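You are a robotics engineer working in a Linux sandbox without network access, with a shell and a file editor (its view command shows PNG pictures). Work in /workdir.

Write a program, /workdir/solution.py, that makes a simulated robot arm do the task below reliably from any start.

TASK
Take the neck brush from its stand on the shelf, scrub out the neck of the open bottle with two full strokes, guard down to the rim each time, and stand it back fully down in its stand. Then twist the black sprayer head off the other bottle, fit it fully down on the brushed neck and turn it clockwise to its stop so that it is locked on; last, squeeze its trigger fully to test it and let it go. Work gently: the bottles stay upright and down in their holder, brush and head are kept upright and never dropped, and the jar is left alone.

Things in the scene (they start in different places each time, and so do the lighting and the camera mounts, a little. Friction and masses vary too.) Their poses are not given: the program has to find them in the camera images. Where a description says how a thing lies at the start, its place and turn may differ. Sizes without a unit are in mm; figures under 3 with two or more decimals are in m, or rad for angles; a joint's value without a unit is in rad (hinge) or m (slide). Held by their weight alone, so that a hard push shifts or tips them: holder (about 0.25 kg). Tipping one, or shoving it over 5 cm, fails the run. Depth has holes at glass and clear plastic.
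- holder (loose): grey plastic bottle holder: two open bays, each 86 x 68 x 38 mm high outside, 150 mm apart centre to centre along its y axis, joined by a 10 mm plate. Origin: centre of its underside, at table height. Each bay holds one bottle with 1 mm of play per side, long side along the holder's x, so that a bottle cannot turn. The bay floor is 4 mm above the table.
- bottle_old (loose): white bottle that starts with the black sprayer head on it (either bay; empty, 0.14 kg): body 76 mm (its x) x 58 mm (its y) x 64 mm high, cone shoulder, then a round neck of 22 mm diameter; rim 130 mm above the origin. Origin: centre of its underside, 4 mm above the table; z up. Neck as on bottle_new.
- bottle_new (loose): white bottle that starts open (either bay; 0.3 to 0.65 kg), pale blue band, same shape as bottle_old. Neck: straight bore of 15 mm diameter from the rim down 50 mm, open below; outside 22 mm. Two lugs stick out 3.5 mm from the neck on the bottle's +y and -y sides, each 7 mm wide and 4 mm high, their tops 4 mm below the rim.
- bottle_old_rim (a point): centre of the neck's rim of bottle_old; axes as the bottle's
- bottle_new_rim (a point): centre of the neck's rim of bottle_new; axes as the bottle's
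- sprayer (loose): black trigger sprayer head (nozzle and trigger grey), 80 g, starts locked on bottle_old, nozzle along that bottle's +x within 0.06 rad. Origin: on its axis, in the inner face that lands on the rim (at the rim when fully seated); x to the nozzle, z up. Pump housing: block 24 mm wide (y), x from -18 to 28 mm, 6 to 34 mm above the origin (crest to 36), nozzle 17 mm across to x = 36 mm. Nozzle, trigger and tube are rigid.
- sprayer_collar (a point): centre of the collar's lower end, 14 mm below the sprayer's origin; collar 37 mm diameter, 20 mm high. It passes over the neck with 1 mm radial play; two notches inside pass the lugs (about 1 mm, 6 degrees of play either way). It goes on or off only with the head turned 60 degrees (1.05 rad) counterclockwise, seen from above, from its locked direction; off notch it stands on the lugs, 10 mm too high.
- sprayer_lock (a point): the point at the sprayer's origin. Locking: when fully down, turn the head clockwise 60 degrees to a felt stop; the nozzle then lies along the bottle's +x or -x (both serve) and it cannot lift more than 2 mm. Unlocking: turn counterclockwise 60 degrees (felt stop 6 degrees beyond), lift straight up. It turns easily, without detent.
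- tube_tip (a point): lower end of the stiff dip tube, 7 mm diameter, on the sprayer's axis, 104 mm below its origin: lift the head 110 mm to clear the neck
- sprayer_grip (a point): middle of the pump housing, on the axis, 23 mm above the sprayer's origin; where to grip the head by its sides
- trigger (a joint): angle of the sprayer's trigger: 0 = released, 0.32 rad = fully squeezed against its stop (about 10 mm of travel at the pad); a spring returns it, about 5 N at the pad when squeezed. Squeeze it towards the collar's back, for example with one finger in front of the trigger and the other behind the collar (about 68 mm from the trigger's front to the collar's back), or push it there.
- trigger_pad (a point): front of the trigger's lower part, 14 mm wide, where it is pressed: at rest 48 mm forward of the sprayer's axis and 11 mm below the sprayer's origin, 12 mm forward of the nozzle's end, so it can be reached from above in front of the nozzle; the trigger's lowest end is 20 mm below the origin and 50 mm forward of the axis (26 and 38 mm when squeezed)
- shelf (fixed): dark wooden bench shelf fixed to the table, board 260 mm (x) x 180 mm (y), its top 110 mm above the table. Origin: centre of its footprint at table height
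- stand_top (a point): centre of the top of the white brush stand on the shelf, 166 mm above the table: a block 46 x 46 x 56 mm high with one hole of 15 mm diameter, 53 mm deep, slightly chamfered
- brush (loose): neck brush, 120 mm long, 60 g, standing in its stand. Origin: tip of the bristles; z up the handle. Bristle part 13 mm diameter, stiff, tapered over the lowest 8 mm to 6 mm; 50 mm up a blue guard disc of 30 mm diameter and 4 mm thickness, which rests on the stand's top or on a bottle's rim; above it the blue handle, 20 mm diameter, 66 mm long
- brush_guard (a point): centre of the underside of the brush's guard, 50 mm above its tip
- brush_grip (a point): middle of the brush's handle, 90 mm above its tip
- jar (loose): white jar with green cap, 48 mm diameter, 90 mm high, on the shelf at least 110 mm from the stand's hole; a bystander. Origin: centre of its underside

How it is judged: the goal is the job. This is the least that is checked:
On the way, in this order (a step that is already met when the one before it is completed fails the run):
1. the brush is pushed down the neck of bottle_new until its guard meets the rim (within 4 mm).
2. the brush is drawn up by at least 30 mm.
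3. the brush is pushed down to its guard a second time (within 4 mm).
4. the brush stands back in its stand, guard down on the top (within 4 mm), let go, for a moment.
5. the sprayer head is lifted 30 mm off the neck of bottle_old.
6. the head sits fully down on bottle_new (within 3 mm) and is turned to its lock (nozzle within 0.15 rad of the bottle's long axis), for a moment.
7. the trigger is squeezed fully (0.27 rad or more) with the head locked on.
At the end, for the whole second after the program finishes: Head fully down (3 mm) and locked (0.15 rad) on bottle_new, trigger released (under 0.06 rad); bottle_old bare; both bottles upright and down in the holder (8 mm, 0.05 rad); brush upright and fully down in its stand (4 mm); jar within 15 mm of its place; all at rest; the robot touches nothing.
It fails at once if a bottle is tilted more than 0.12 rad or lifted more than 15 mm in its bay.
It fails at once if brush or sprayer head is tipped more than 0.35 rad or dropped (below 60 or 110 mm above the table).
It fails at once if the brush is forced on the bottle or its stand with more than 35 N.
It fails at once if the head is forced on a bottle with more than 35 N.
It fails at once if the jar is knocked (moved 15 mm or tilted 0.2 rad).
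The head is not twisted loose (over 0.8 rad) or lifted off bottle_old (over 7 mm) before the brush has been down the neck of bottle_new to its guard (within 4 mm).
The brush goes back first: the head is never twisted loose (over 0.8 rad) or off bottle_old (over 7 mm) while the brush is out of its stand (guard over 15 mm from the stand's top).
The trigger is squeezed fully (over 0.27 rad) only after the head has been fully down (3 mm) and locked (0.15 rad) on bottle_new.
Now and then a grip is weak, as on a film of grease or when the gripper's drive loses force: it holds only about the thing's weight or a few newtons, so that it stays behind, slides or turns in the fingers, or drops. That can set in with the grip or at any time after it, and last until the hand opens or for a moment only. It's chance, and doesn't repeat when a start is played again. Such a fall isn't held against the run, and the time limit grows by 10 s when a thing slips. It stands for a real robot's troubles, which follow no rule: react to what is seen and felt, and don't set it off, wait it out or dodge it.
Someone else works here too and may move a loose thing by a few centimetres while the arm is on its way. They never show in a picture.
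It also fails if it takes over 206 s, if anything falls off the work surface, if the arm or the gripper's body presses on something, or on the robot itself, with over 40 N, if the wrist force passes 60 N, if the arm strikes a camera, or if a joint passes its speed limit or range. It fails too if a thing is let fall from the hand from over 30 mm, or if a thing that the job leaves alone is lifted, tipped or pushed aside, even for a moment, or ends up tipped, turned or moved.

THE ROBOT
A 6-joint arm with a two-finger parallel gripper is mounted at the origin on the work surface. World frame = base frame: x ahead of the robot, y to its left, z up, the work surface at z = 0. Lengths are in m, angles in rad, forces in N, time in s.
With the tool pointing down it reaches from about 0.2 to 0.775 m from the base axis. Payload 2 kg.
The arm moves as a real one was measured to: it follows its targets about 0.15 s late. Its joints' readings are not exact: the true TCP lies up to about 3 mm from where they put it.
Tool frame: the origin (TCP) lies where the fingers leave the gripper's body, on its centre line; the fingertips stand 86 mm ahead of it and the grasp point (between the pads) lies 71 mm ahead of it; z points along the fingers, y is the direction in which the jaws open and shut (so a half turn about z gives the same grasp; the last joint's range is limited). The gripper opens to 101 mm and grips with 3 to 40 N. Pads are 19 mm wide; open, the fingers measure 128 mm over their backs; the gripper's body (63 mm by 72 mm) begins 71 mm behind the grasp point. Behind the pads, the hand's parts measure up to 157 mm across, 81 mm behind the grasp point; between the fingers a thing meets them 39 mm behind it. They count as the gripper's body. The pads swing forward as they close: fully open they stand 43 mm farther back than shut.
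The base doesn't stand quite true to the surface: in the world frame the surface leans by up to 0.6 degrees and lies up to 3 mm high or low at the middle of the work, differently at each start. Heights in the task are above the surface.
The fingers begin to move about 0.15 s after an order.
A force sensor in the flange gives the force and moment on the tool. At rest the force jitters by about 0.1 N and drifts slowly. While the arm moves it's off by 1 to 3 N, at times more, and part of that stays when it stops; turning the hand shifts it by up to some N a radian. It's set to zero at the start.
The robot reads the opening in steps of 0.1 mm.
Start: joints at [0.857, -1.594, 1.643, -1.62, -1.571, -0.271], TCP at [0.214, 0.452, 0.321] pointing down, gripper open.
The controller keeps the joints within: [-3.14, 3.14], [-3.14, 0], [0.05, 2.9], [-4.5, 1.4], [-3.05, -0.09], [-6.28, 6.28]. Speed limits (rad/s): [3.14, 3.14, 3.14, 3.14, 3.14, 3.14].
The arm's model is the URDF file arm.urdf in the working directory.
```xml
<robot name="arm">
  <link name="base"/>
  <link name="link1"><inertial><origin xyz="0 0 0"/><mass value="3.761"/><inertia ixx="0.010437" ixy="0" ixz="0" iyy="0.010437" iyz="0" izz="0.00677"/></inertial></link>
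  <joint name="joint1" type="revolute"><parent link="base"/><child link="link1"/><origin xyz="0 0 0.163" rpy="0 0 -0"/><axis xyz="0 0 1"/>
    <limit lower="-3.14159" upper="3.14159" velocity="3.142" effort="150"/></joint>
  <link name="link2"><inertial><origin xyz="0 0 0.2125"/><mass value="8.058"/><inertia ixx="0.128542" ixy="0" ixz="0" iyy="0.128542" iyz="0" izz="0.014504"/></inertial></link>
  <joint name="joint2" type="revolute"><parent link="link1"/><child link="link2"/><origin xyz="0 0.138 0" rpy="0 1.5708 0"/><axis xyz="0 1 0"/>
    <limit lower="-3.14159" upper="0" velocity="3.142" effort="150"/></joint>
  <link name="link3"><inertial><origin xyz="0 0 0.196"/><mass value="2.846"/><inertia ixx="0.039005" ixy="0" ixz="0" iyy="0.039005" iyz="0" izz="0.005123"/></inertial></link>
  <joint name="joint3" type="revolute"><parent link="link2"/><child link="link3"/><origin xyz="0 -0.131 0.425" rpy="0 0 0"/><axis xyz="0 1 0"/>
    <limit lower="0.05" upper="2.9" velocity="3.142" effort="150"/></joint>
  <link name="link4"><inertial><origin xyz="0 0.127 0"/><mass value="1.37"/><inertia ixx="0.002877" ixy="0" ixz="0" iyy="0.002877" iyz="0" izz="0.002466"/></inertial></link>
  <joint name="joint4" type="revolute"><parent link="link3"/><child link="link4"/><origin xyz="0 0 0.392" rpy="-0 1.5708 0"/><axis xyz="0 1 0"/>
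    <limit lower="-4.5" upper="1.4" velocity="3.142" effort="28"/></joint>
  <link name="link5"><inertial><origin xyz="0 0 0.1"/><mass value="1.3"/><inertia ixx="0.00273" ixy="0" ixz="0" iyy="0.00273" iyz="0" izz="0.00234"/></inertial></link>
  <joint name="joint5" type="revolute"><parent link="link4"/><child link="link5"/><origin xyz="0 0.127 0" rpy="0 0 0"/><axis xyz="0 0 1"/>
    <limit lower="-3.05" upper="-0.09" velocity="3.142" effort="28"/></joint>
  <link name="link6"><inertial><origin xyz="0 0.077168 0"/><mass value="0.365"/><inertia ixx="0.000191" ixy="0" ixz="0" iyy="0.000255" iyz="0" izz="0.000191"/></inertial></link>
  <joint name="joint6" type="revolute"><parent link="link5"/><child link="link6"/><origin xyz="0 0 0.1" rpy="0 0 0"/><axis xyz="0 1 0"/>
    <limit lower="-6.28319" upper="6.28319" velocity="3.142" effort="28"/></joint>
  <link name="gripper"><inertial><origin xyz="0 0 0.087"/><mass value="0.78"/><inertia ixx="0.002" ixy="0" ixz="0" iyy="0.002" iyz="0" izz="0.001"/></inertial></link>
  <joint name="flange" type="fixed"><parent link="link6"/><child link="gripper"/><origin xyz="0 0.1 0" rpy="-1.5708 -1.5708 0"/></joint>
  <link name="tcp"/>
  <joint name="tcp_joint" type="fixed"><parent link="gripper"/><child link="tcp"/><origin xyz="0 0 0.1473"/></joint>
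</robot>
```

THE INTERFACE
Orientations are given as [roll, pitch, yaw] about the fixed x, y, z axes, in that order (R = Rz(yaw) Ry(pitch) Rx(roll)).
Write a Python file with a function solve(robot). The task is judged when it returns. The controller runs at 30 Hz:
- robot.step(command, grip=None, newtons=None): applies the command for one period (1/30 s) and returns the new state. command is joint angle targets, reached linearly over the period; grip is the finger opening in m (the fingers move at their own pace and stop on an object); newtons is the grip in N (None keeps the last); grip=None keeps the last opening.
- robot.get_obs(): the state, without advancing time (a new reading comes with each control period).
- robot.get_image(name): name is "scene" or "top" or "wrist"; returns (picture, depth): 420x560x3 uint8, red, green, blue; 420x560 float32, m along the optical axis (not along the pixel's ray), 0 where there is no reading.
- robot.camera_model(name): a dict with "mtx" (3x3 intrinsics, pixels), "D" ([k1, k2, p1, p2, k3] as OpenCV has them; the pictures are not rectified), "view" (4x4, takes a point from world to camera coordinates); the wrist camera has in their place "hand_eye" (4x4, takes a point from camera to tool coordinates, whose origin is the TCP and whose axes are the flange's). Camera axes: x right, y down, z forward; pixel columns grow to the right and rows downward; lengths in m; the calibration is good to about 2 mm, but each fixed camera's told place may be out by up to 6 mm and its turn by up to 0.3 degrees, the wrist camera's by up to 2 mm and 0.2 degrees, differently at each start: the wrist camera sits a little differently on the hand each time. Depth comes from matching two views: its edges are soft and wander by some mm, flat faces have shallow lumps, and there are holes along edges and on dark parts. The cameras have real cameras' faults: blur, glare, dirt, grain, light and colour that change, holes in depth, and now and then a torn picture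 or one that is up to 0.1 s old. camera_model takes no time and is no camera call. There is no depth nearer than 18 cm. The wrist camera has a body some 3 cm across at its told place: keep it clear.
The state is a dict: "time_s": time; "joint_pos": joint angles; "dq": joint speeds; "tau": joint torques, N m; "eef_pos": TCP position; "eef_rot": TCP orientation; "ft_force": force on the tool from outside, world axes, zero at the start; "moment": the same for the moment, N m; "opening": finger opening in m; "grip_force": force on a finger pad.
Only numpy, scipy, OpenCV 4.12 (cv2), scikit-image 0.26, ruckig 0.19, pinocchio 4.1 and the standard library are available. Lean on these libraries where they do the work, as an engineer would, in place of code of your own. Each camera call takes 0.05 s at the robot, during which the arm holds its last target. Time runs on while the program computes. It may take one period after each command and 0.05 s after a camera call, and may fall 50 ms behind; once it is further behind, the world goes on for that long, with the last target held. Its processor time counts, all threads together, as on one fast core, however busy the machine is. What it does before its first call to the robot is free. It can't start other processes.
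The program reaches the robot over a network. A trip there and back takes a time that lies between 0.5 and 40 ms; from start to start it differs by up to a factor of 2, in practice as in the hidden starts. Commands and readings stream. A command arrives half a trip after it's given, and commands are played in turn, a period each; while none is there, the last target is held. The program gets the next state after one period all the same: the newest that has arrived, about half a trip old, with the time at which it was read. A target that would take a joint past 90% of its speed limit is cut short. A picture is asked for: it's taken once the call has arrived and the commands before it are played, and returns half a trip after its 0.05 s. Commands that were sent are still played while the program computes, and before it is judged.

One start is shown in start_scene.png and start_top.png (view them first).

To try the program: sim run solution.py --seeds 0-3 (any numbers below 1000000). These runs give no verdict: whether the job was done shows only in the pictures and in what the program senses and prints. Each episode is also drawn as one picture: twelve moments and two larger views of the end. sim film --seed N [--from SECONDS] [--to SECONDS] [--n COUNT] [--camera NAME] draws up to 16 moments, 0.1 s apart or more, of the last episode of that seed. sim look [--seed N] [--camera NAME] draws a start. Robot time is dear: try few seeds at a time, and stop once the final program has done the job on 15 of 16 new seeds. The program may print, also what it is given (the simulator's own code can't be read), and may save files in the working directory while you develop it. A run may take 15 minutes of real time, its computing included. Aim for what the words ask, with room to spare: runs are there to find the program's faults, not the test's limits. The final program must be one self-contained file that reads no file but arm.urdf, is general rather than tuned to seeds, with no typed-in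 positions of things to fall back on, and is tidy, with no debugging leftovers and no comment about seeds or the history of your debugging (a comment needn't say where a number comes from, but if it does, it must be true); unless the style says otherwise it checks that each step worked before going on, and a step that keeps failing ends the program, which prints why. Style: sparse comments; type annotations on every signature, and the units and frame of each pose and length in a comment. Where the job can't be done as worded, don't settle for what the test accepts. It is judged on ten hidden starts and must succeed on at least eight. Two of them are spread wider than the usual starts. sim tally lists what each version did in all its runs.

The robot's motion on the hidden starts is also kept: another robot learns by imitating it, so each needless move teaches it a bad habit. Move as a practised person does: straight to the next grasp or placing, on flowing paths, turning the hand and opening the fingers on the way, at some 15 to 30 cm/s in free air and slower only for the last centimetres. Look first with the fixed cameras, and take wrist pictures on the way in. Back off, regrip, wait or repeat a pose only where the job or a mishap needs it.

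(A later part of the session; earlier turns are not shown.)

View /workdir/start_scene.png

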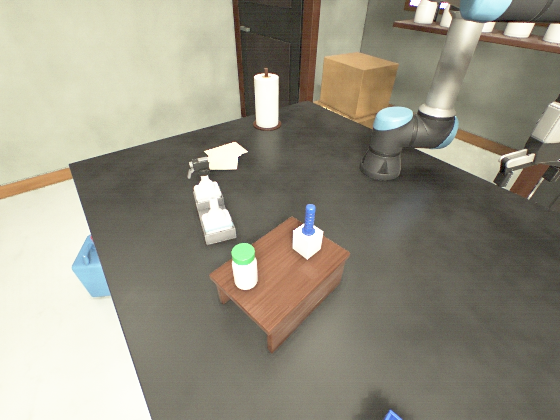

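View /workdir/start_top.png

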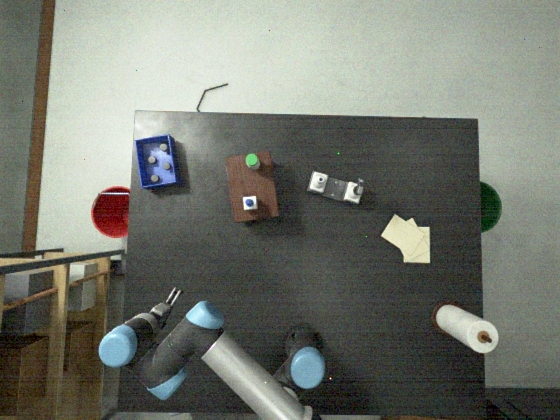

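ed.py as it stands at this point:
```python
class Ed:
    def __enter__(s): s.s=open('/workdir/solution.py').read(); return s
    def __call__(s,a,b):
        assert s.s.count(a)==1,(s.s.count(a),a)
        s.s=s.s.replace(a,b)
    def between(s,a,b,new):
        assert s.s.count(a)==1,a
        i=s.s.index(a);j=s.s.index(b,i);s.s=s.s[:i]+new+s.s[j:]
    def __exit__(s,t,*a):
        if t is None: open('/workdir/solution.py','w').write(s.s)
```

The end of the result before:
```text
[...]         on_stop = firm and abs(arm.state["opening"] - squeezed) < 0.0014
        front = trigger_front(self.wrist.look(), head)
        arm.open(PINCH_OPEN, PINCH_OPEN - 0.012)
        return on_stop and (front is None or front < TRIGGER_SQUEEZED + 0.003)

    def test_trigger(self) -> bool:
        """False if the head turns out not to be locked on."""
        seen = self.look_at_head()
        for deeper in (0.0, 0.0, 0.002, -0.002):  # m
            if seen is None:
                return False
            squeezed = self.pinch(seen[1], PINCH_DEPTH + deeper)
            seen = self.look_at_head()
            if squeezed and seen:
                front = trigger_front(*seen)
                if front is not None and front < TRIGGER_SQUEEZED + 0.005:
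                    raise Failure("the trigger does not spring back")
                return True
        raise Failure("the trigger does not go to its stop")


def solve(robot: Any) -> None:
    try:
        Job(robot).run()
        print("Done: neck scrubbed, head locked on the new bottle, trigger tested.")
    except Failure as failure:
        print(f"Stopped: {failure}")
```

```bash
cd /workdir && cat tr.py; ls -t data/run_*.pkl | head -30; cat > pf.py <<'E'
import pickle,glob,os,sys,re
import numpy as np
for f in sorted(glob.glob('data/log_*.txt'),key=os.path.getmtime)[-30:]:
    L=[l.strip() for l in open(f) if re.search(r'pinch|trigger_front|close 5',l)]
    print(f,L)
E
python3 pf.py
```

```text
import sys,pickle,numpy as np
d=pickle.load(open(f'data/run_{sys.argv[1]}.pkl','rb'));a,b=float(sys.argv[2]),float(sys.argv[3]);n=int(sys.argv[4]) if len(sys.argv)>4 else 1
for c,g,N,o,t in [s for s in d['steps'] if a<=s[3]['time_s']<=b][::n]:
    print('%6.2f p %6.1f %6.1f %6.1f yaw %5.2f F %5.1f %5.1f %5.1f M %5.2f %5.2f %5.2f op %5.1f gf %4.1f %s'%(o['time_s'],*(o['eef_pos']*1e3),o['eef_rot'][2],*o['ft_force'],*o['moment'],o['opening']*1e3,o['grip_force'],t))
data/run_1299.pkl
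data/run_0008.pkl
data/run_1492.pkl
data/run_5385.pkl
data/run_8480.pkl
data/run_2488.pkl
data/run_6554.pkl
data/run_0281.pkl
data/run_2965.pkl
data/run_5418.pkl
data/run_5851.pkl
data/run_0483.pkl
data/run_9446.pkl
data/run_1848.pkl
data/run_4719.pkl
data/run_8786.pkl
data/run_8945.pkl
data/run_2500.pkl
data/run_3302.pkl
data/run_2376.pkl
data/run_0942.pkl
data/run_6194.pkl
data/run_9124.pkl
data/run_0934.pkl
data/run_6908.pkl
data/run_2195.pkl
data/run_3911.pkl
data/run_7268.pkl
data/run_5411.pkl
data/run_0269.pkl
data/log_0269.txt ['33.36 close 55.4', '33.36 trigger_front 36.4', '33.76 pinch True', '34.66 trigger_front 45.7']
data/log_5411.txt ['33.60 close 56.2', '33.60 trigger_front 36.5', '34.01 pinch True', '34.94 trigger_front 45.2']
data/log_7268.txt ['30.55 close 55.9', '30.55 trigger_front 36.5', '30.96 pinch True', '31.86 trigger_front 45.5']
data/log_3911.txt ['31.82 close 56.8', '31.82 trigger_front 38.6', '32.24 pinch False', '34.79 close 56.0', '34.79 trigger_front 37.1', '35.21 pinch True', '36.14 trigger_front 45.9']
data/log_2195.txt ['32.96 close 55.9', '32.96 trigger_front 37.0', '33.37 pinch True', '34.30 trigger_front 45.8']
data/log_6908.txt ['32.31 close 55.6', '32.31 trigger_front 36.4', '32.72 pinch True', '33.62 trigger_front 45.0']
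data/log_0934.txt ['32.89 close 56.0', '32.89 trigger_front 37.9', '33.31 pinch True', '34.21 trigger_front 46.0']
data/log_9124.txt ['32.95 close 55.1', '32.95 trigger_front 36.6', '33.36 pinch True', '34.26 trigger_front 45.3']
data/log_6194.txt ['30.69 close 56.6', '30.69 trigger_front 38.2', '31.06 pinch False', '33.45 close 56.6', '33.45 trigger_front 38.8', '33.85 pinch False', '36.28 close 56.2', '36.28 trigger_front 37.0', '36.68 pinch True', '37.58 trigger_front 45.2']
data/log_0942.txt ['30.28 close 56.0', '30.28 trigger_front 38.0', '30.69 pinch True', '31.59 trigger_front 46.1']
data/log_2376.txt ['30.87 close 55.6', '30.87 trigger_front 36.8', '31.27 pinch True', '32.17 trigger_front 45.4']
data/log_3302.txt ['33.02 close 55.7', '33.02 trigger_front 36.7', '33.42 pinch True', '34.33 trigger_front 45.8']
data/log_2500.txt ['34.46 close 55.6', '34.46 trigger_front 36.7', '34.87 pinch True', '35.80 trigger_front 45.4']
data/log_8945.txt ['32.59 close 55.9', '32.59 trigger_front 36.7', '33.01 pinch True', '33.94 trigger_front 45.6']
data/log_8786.txt ['33.16 close 55.3', '33.16 trigger_front 36.2', '33.56 pinch True', '34.49 trigger_front 45.4']
data/log_4719.txt ['34.16 close 55.3', '34.16 trigger_front 36.4', '34.58 pinch True', '35.51 trigger_front 45.6']
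data/log_1848.txt ['34.73 close 55.3', '34.73 trigger_front 37.5', '35.12 pinch True', '36.05 trigger_front 45.2']
data/log_9446.txt ['32.77 close 55.1', '32.77 trigger_front 36.8', '33.17 pinch True', '34.08 trigger_front 45.3']
data/log_0483.txt ['37.20 close 55.1', '37.20 trigger_front 36.4', '37.60 pinch True', '38.50 trigger_front 45.3']
data/log_5851.txt ['33.78 close 55.1', '33.78 trigger_front 36.7', '34.18 pinch True', '35.08 trigger_front 45.0']
data/log_5418.txt ['30.41 close 54.7', '30.41 trigger_front 36.3', '30.82 pinch True', '31.72 trigger_front 45.7']
data/log_2965.txt ['35.59 close 55.7', '35.59 trigger_front 36.2', '35.99 pinch True', '36.89 trigger_front 45.3']
data/log_0281.txt ['34.26 close 55.7', '34.26 trigger_front 36.5', '34.66 pinch True', '35.59 trigger_front 45.3']
data/log_6554.txt ['40.25 close 55.6', '40.25 trigger_front 37.2', '40.66 pinch True', '41.59 trigger_front 46.3']
data/log_2488.txt ['30.97 close 55.3', '30.97 trigger_front 37.1', '31.38 pinch True', '32.31 trigger_front 46.5']
data/log_8480.txt ['32.26 close 54.8', '32.26 trigger_front 36.6', '32.67 pinch True', '33.57 trigger_front 46.3']
data/log_5385.txt ['31.64 close 55.9', '31.64 trigger_front 37.1', '32.04 pinch True', '32.94 trigger_front 46.3']
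data/log_1492.txt ['32.24 close 55.0', '32.24 trigger_front 36.6', '32.64 pinch True', '33.54 trigger_front 45.4']
data/log_0008.txt ['33.52 close 55.1', '33.52 trigger_front 36.8', '33.92 pinch True', '34.83 trigger_front 46.2']
data/log_1299.txt ['31.33 close 54.8', '31.63 trigger_front 36.4', '32.03 pinch False', '34.60 close 54.8', '34.60 trigger_front 36.1', '35.00 pinch True', '35.93 trigger_front 45.7']
```

```bash
cd /workdir && cat > pf.py <<'E'
import pickle,glob,os,sys,re
import numpy as np
for f in sorted(glob.glob('data/log_*.txt'),key=os.path.getmtime)[-30:]:
    key=f[-8:-4]
    d=pickle.load(open(f'data/run_{key}.pkl','rb'))
    L=[l.split() for l in open(f) if re.search(r'pinch|trigger_front|close 5',l)]
    out=[]
    for i,l in enumerate(L):
        if l[1]=='close':
            t=float(L[i+1][0])
            s=min(d['steps'],key=lambda s:abs(s[3]['time_s']-t))
            out.append('N%.0f op %.1f gf %.1f front %s %s'%(s[2],s[3]['opening']*1e3,s[3]['grip_force'],L[i+1][2],L[i+2][2]))
    print(key,out)
E
python3 pf.py
```

```text
0269 ['N12 op 55.4 gf 11.7 front 36.4 True']
5411 ['N12 op 56.2 gf 10.2 front 36.5 True']
7268 ['N12 op 55.9 gf 10.1 front 36.5 True']
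3911 ['N12 op 56.8 gf 9.4 front 38.6 False', 'N12 op 56.0 gf 9.6 front 37.1 True']
2195 ['N12 op 55.9 gf 10.4 front 37.0 True']
6908 ['N12 op 55.6 gf 10.8 front 36.4 True']
0934 ['N14 op 56.0 gf 11.9 front 37.9 True']
9124 ['N14 op 55.1 gf 13.8 front 36.6 True']
6194 ['N14 op 56.6 gf 11.8 front 38.2 False', 'N14 op 56.6 gf 12.5 front 38.8 False', 'N14 op 56.2 gf 11.8 front 37.0 True']
0942 ['N14 op 56.0 gf 11.9 front 38.0 True']
2376 ['N22 op 55.6 gf 19.3 front 36.8 True']
3302 ['N22 op 55.7 gf 18.7 front 36.7 True']
2500 ['N22 op 55.6 gf 19.5 front 36.7 True']
8945 ['N22 op 55.9 gf 18.8 front 36.7 True']
8786 ['N22 op 55.3 gf 20.1 front 36.2 True']
4719 ['N22 op 55.3 gf 19.9 front 36.4 True']
1848 ['N22 op 55.3 gf 20.2 front 37.5 True']
9446 ['N22 op 55.1 gf 19.7 front 36.8 True']
0483 ['N22 op 55.1 gf 21.6 front 36.4 True']
5851 ['N22 op 55.1 gf 19.9 front 36.7 True']
5418 ['N22 op 54.7 gf 21.0 front 36.3 True']
2965 ['N22 op 55.7 gf 19.6 front 36.2 True']
0281 ['N22 op 55.7 gf 19.1 front 36.5 True']
6554 ['N22 op 55.6 gf 18.6 front 37.2 True']
2488 ['N22 op 55.3 gf 20.4 front 37.1 True']
8480 ['N22 op 54.8 gf 15.8 front 36.6 True']
5385 ['N22 op 55.9 gf 18.7 front 37.1 True']
1492 ['N22 op 55.0 gf 19.5 front 36.6 True']
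0008 ['N22 op 55.1 gf 20.1 front 36.8 True']
1299 ['N22 op 54.7 gf 14.4 front 36.4 False', 'N22 op 54.8 gf 16.2 front 36.1 True']
```

```bash
cd /workdir && python3 - <<'E'
from ed import Ed
with Ed() as R:
    R('> 0.7 * PINCH_FORCE)','> PINCH_FORCE / 2)')
    R('on_stop = firm and abs(arm.state["opening"] - squeezed) < 0.0014','on_stop = firm and -0.002 < arm.state["opening"] - squeezed < 0.001')
E
grep -n "firm" solution.py; md5sum solution.py; sim run solution.py --seeds 100-103
```

```text
1039:        firm = arm.wait(0.3, lambda: arm.state["grip_force"] > PINCH_FORCE / 2)
1040:        on_stop = firm and -0.002 < arm.state["opening"] - squeezed < 0.001
941872f86820634eb5ef6d6233de12a8  solution.py
seed 100: ran (34.37 s, 0.11 s of it while the program computed)
  peaks (forces smoothed over 0.04 s; joint_speed as a share of its limit): {'wrist_N': 11.17, 'joint_speed': 0.62}
  printed:
    Done: neck scrubbed, head locked on the new bottle, trigger tested.
seed 101: ran (34.94 s, 0.22 s of it while the program computed)
  peaks (forces smoothed over 0.04 s; joint_speed as a share of its limit): {'wrist_N': 8.86, 'joint_speed': 0.62}
  printed:
    Done: neck scrubbed, head locked on the new bottle, trigger tested.
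seed 102: ran (35.98 s, 0.12 s of it while the program computed)
  peaks (forces smoothed over 0.04 s; joint_speed as a share of its limit): {'wrist_N': 8.25, 'joint_speed': 0.61}
  printed:
    Done: neck scrubbed, head locked on the new bottle, trigger tested.
seed 103: ran (34.68 s, 0.11 s of it while the program computed)
  peaks (forces smoothed over 0.04 s; joint_speed as a share of its limit): {'wrist_N': 9.85, 'joint_speed': 0.63}
  printed:
    Done: neck scrubbed, head locked on the new bottle, trigger tested.
seed 100 drawn, picture: /workdir/pics/film_57_100.png
seed 101 drawn, picture: /workdir/pics/film_57_101.png
seed 102 drawn, picture: /workdir/pics/film_57_102.png
seed 103 drawn, picture: /workdir/pics/film_57_103.png
4 run
```

View /workdir/pics/film_57_100.png

View /workdir/pics/film_57_101.png

View /workdir/pics/film_57_102.png

View /workdir/pics/film_57_103.png

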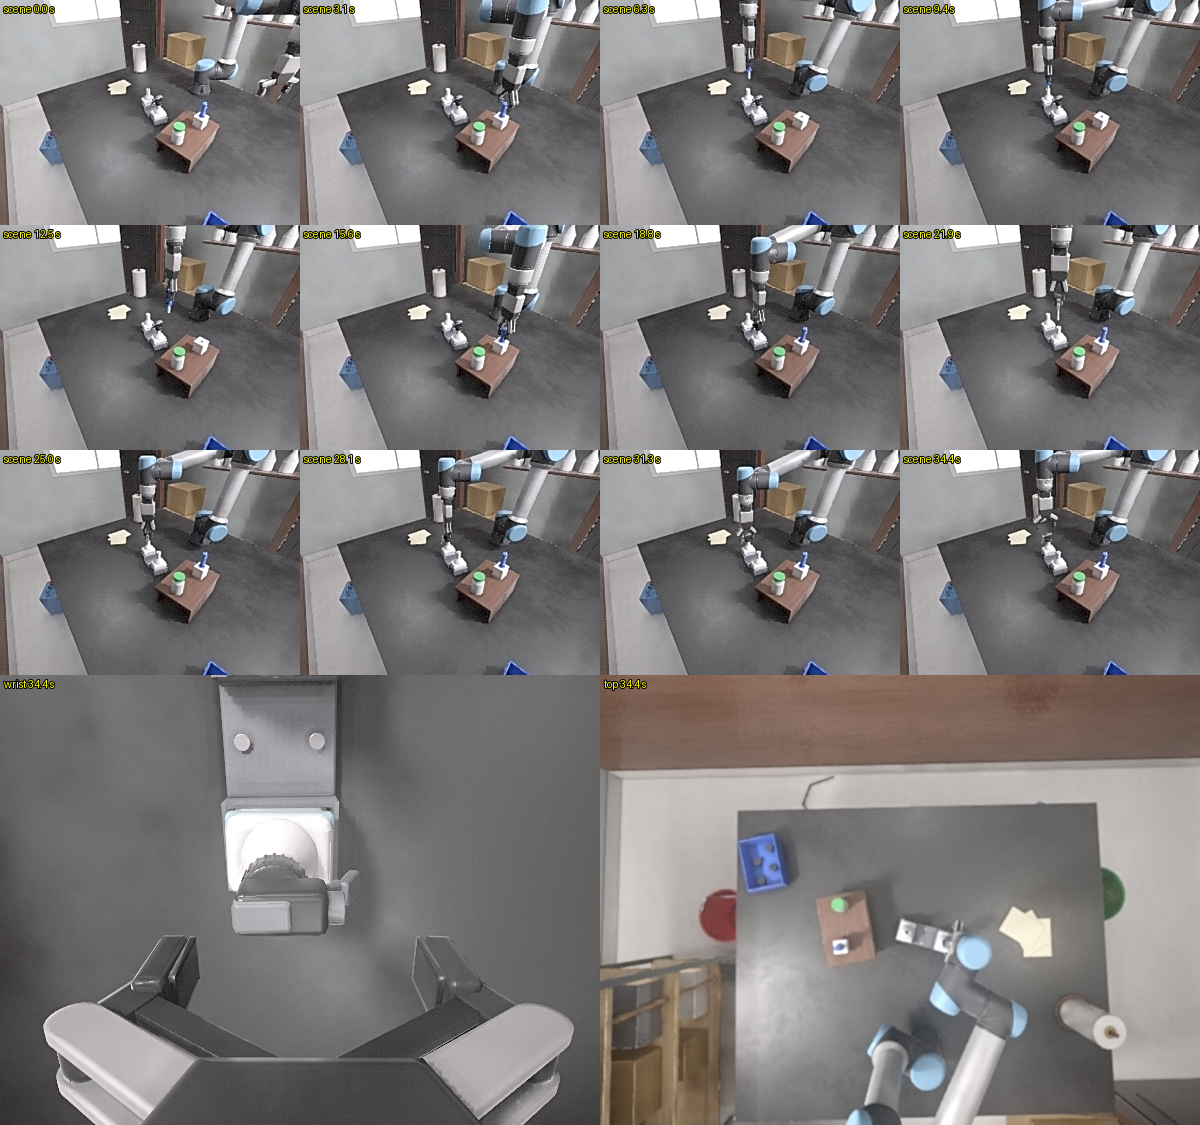

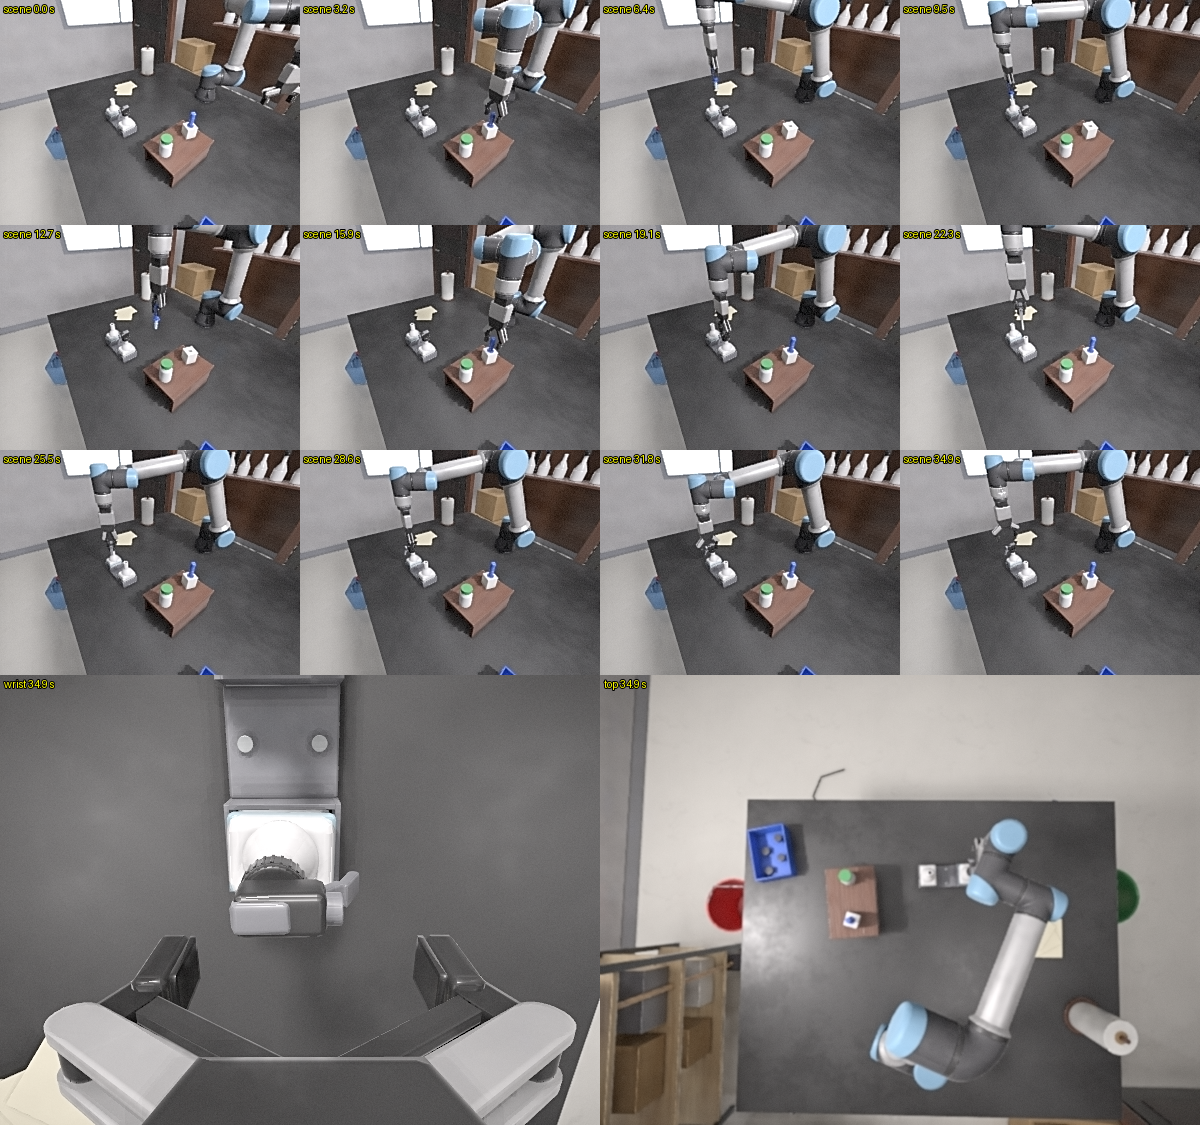

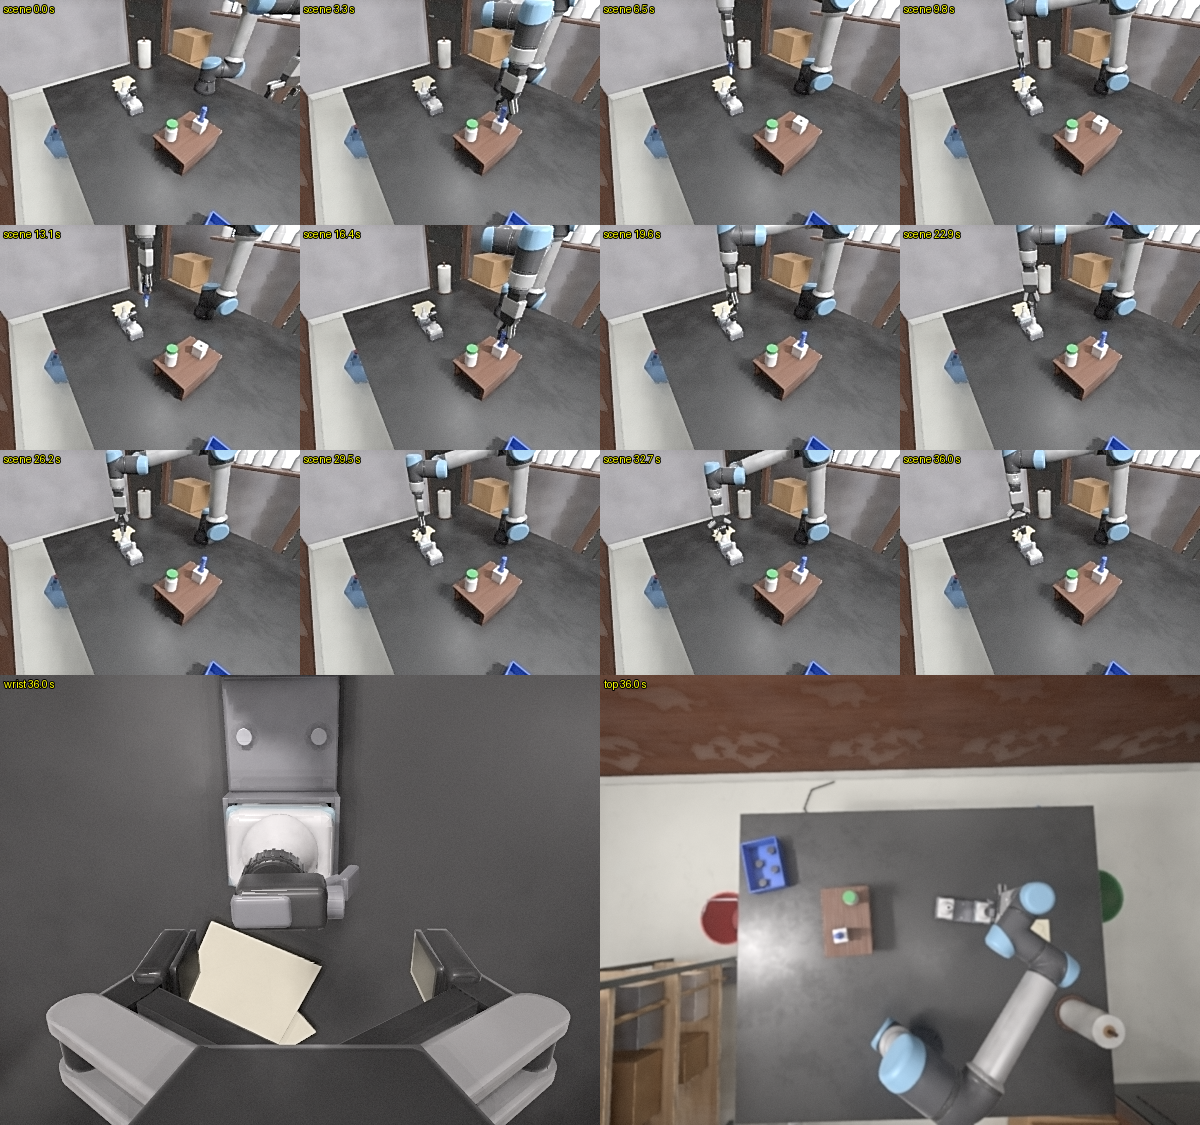

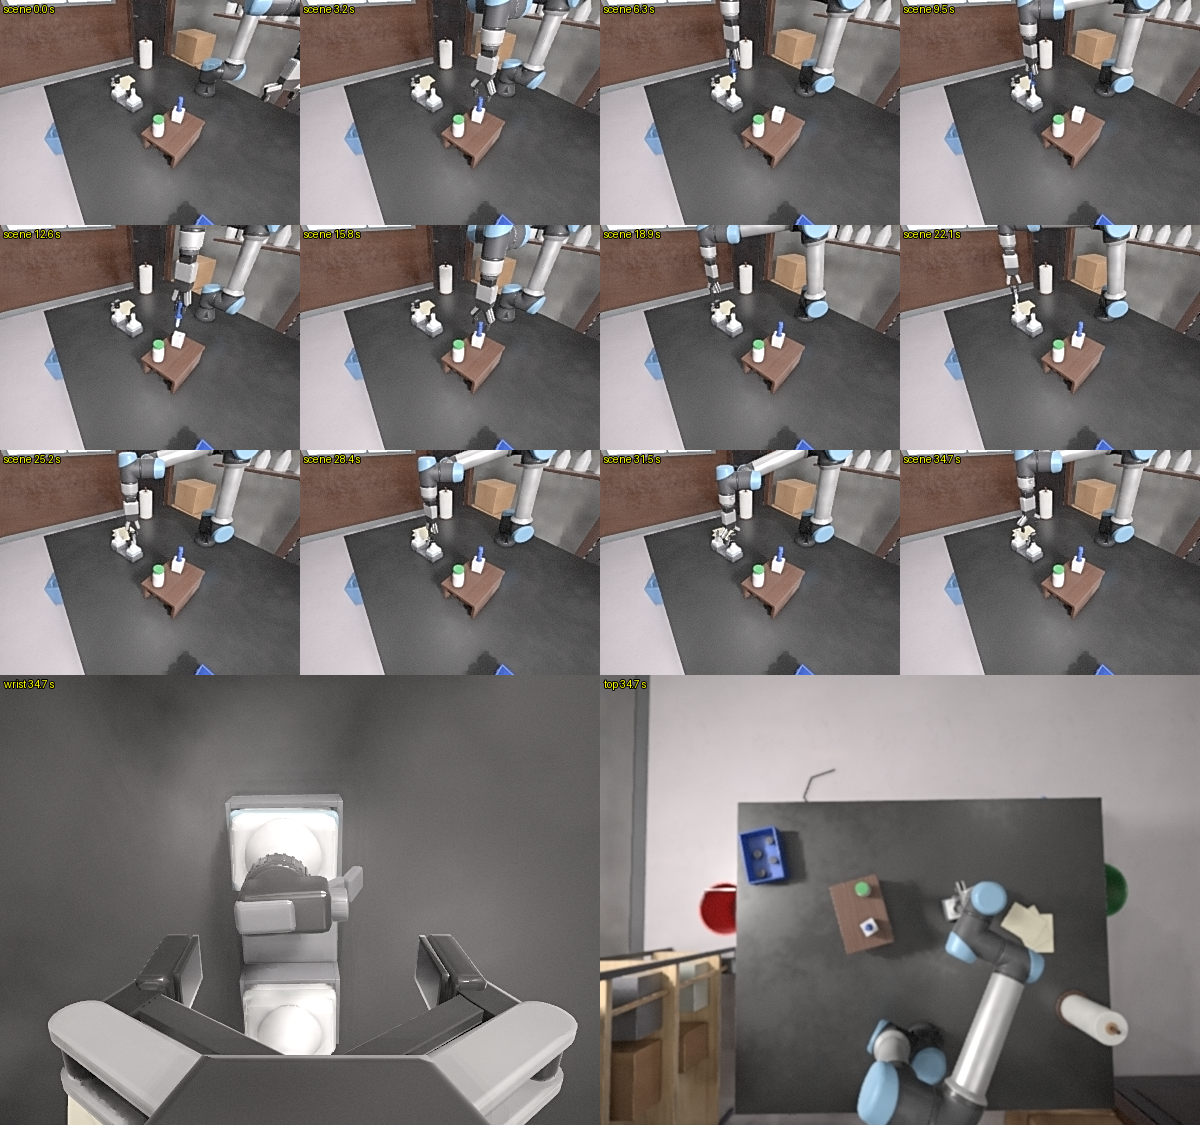

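```bash
cd /workdir && sim run solution.py --seeds 104-109
```

```text
seed 104: ran (34.19 s, 0.17 s of it while the program computed)
  peaks (forces smoothed over 0.04 s; joint_speed as a share of its limit): {'wrist_N': 7.94, 'joint_speed': 0.52}
  printed:
    Done: neck scrubbed, head locked on the new bottle, trigger tested.
seed 105: ran (33.93 s, 0.23 s of it while the program computed)
  peaks (forces smoothed over 0.04 s; joint_speed as a share of its limit): {'wrist_N': 9.07, 'joint_speed': 0.59}
  printed:
    Done: neck scrubbed, head locked on the new bottle, trigger tested.
seed 106: ran (33.67 s, 0.05 s of it while the program computed)
  peaks (forces smoothed over 0.04 s; joint_speed as a share of its limit): {'wrist_N': 8.61, 'joint_speed': 0.53}
  printed:
    Done: neck scrubbed, head locked on the new bottle, trigger tested.
seed 107: ran (34.63 s, 0.2 s of it while the program computed)
  peaks (forces smoothed over 0.04 s; joint_speed as a share of its limit): {'wrist_N': 11.09, 'joint_speed': 0.61}
  printed:
    Done: neck scrubbed, head locked on the new bottle, trigger tested.
seed 108: ran (34.61 s, 0.33 s of it while the program computed)
  peaks (forces smoothed over 0.04 s; joint_speed as a share of its limit): {'wrist_N': 9.92, 'joint_speed': 0.64}
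  printed:
    Done: neck scrubbed, head locked on the new bottle, trigger tested.
seed 109: ran (35.54 s, 0.24 s of it while the program computed)
  peaks (forces smoothed over 0.04 s; joint_speed as a share of its limit): {'wrist_N': 11.36, 'joint_speed': 0.6}
  printed:
    Done: neck scrubbed, head locked on the new bottle, trigger tested.
seed 104 drawn, picture: /workdir/pics/film_63_104.png
seed 105 drawn, picture: /workdir/pics/film_63_105.png
seed 106 drawn, picture: /workdir/pics/film_63_106.png
seed 107 drawn, picture: /workdir/pics/film_63_107.png
seed 108 drawn, picture: /workdir/pics/film_63_108.png
seed 109 drawn, picture: /workdir/pics/film_63_109.png
6 run
```

```bash
cd /workdir && cat > ends.py <<'E'
import sys,glob,cv2,numpy as np
rows=[]
for s in sys.argv[1:]:
    im=cv2.imread(sorted(glob.glob(f'pics/film_*_{s}.png'))[-1])
    first=cv2.resize(im[0:225,0:300][60:200,60:260],(400,280)); last=cv2.resize(im[450:675,900:1200][60:200,60:260],(400,280))
    w=im[675:1125,0:600][70:350,100:500]
    r=np.hstack([first,last,w]).copy(); cv2.putText(r,s,(5,25),0,0.8,(0,255,255),2); rows.append(r)
cv2.imwrite('v.png',np.vstack(rows))
E
python3 ends.py 104 105 106 107 108 109
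```

View /workdir/v.png

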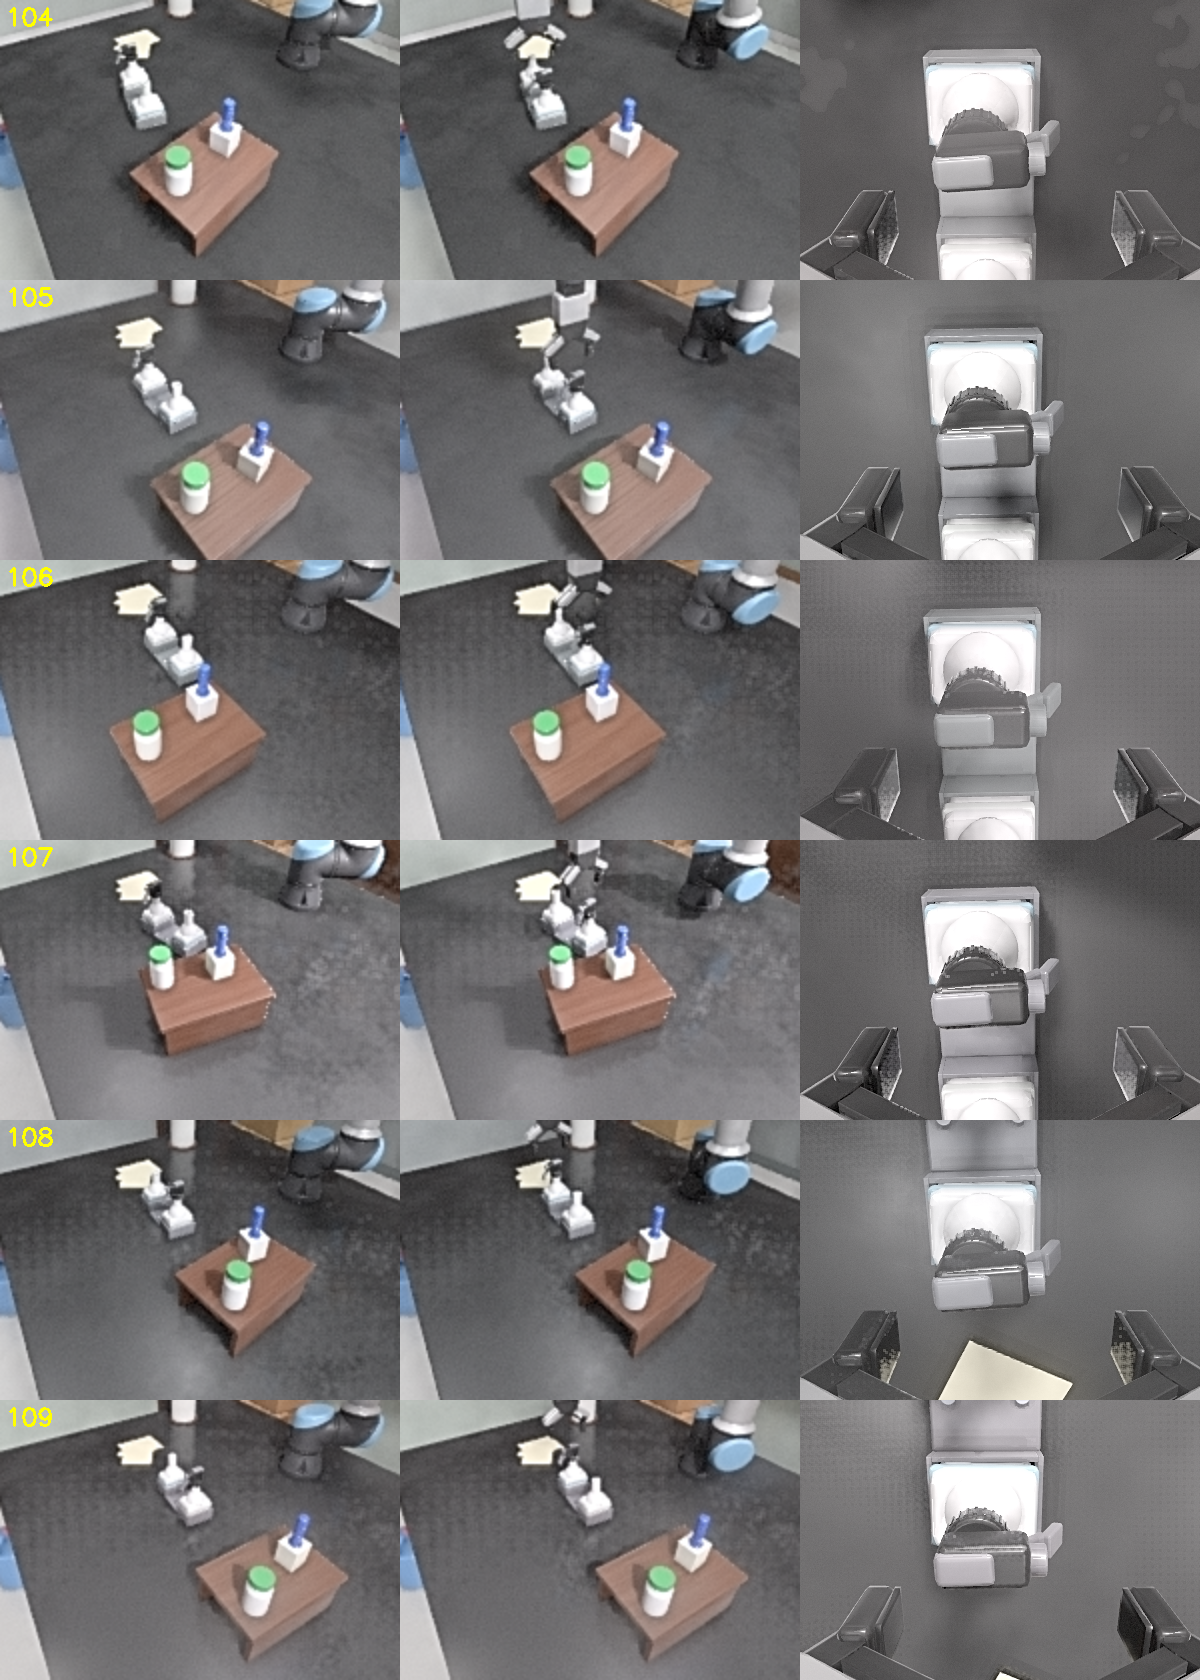

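```bash
cd /workdir && sim run solution.py --seeds 110-115 && python3 ends.py 110 111 112 113 114 115
```

View /workdir/v.png

```text
seed 110: ran (34.0 s, 0.21 s of it while the program computed)
  peaks (forces smoothed over 0.04 s; joint_speed as a share of its limit): {'wrist_N': 10.28, 'joint_speed': 0.65}
  printed:
    Done: neck scrubbed, head locked on the new bottle, trigger tested.
seed 111: ran (36.49 s, 0.05 s of it while the program computed)
  peaks (forces smoothed over 0.04 s; joint_speed as a share of its limit): {'wrist_N': 10.5, 'joint_speed': 0.58}
  printed:
    Done: neck scrubbed, head locked on the new bottle, trigger tested.
seed 112: ran (34.34 s, 0.1 s of it while the program computed)
  peaks (forces smoothed over 0.04 s; joint_speed as a share of its limit): {'wrist_N': 10.15, 'joint_speed': 0.53}
  printed:
    Done: neck scrubbed, head locked on the new bottle, trigger tested.
seed 113: ran (35.59 s, 0.11 s of it while the program computed)
  peaks (forces smoothed over 0.04 s; joint_speed as a share of its limit): {'wrist_N': 10.71, 'joint_speed': 0.56}
  printed:
    Done: neck scrubbed, head locked on the new bottle, trigger tested.
seed 114: ran (36.79 s, 0.29 s of it while the program computed)
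  peaks (forces smoothed over 0.04 s; joint_speed as a share of its limit): {'wrist_N': 12.0, 'joint_speed': 0.58}
  printed:
    Done: neck scrubbed, head locked on the new bottle, trigger tested.
seed 115: ran (34.28 s)
  peaks (forces smoothed over 0.04 s; joint_speed as a share of its limit): {'wrist_N': 9.3, 'joint_speed': 0.63}
  printed:
    Done: neck scrubbed, head locked on the new bottle, trigger tested.
seed 110 drawn, picture: /workdir/pics/film_69_110.png
seed 111 drawn, picture: /workdir/pics/film_69_111.png
seed 112 drawn, picture: /workdir/pics/film_69_112.png
seed 113 drawn, picture: /workdir/pics/film_69_113.png
seed 114 drawn, picture: /workdir/pics/film_69_114.png
seed 115 drawn, picture: /workdir/pics/film_69_115.png
6 run
```

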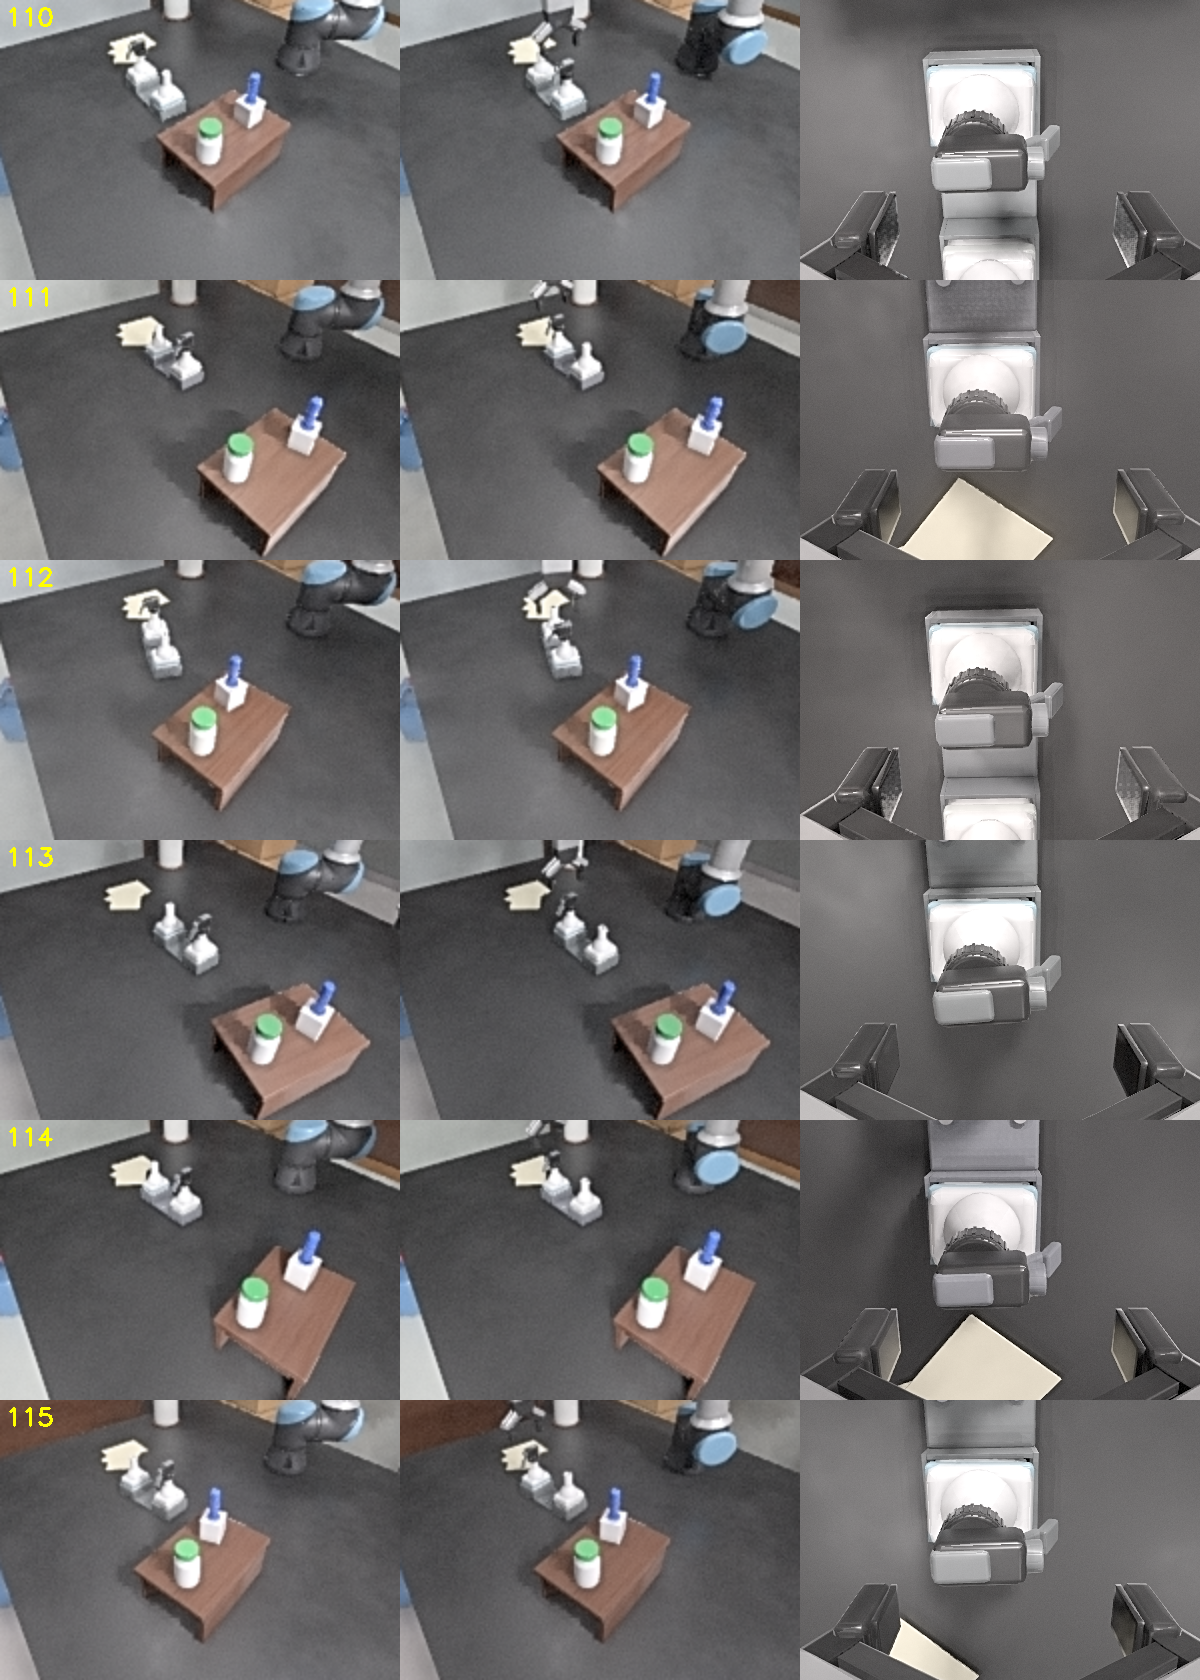

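```bash
cd /workdir && sim tally | tail -60; md5sum solution.py; wc -l solution.py; grep -n -i -E "seed|debug|todo|open\(|pickle" solution.py; grep -l slipped data/log_*.txt | wc -l; ls data/log_*.txt | wc -l
```

```text
version 1, dump.py: 8 runs, on seeds 0-7; peak wrist force 0 N, highest fall 0 mm, largest shift of a thing to be left alone 0 mm
version 2, ex1.py: 2 runs, on seeds 0-1; peak wrist force 2 N, highest fall 0 mm, largest shift of a thing to be left alone 0 mm
version 3, dev.py: 3 runs, on seeds 0-1; peak wrist force 8 N, highest fall 0 mm, largest shift of a thing to be left alone 0 mm
version 4, dev.py: 24 runs, on seeds 2-16; peak wrist force 23 N, highest fall 3 mm, largest shift of a thing to be left alone 0 mm
version 5, injA.py: 3 runs, on seeds 17-19; peak wrist force 11 N, highest fall 0 mm, largest shift of a thing to be left alone 0 mm
version 6, injB.py: 3 runs, on seeds 20-22; peak wrist force 21 N, highest fall 0 mm, largest shift of a thing to be left alone 0 mm
version 7, injC2.py: 1 runs, on seeds 25; peak wrist force 25 N, highest fall 14 mm, largest shift of a thing to be left alone 0 mm
version 8, injC3.py: 1 runs, on seeds 26; peak wrist force 9 N, highest fall 54 mm, largest shift of a thing to be left alone 0 mm
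version 9, injC1.py: 1 runs, on seeds 24; peak wrist force 10 N, highest fall 7 mm, largest shift of a thing to be left alone 0 mm
version 10, injC0.py: 1 runs, on seeds 23; peak wrist force 10 N, highest fall 22 mm, largest shift of a thing to be left alone 0 mm
version 11, dev.py: 6 runs, on seeds 30-35; peak wrist force 11 N, highest fall 0 mm, largest shift of a thing to be left alone 0 mm
version 12, solution.py as it stands: 16 runs, on seeds 100-115; peak wrist force 12 N, highest fall 0 mm, largest shift of a thing to be left alone 0 mm
941872f86820634eb5ef6d6233de12a8  solution.py
1066 solution.py
655:    def open(self, opening: float, clear: float) -> None:
823:        arm.open(opening, thing.width + 0.004)
1042:        arm.open(PINCH_OPEN, PINCH_OPEN - 0.012)
0
31
```

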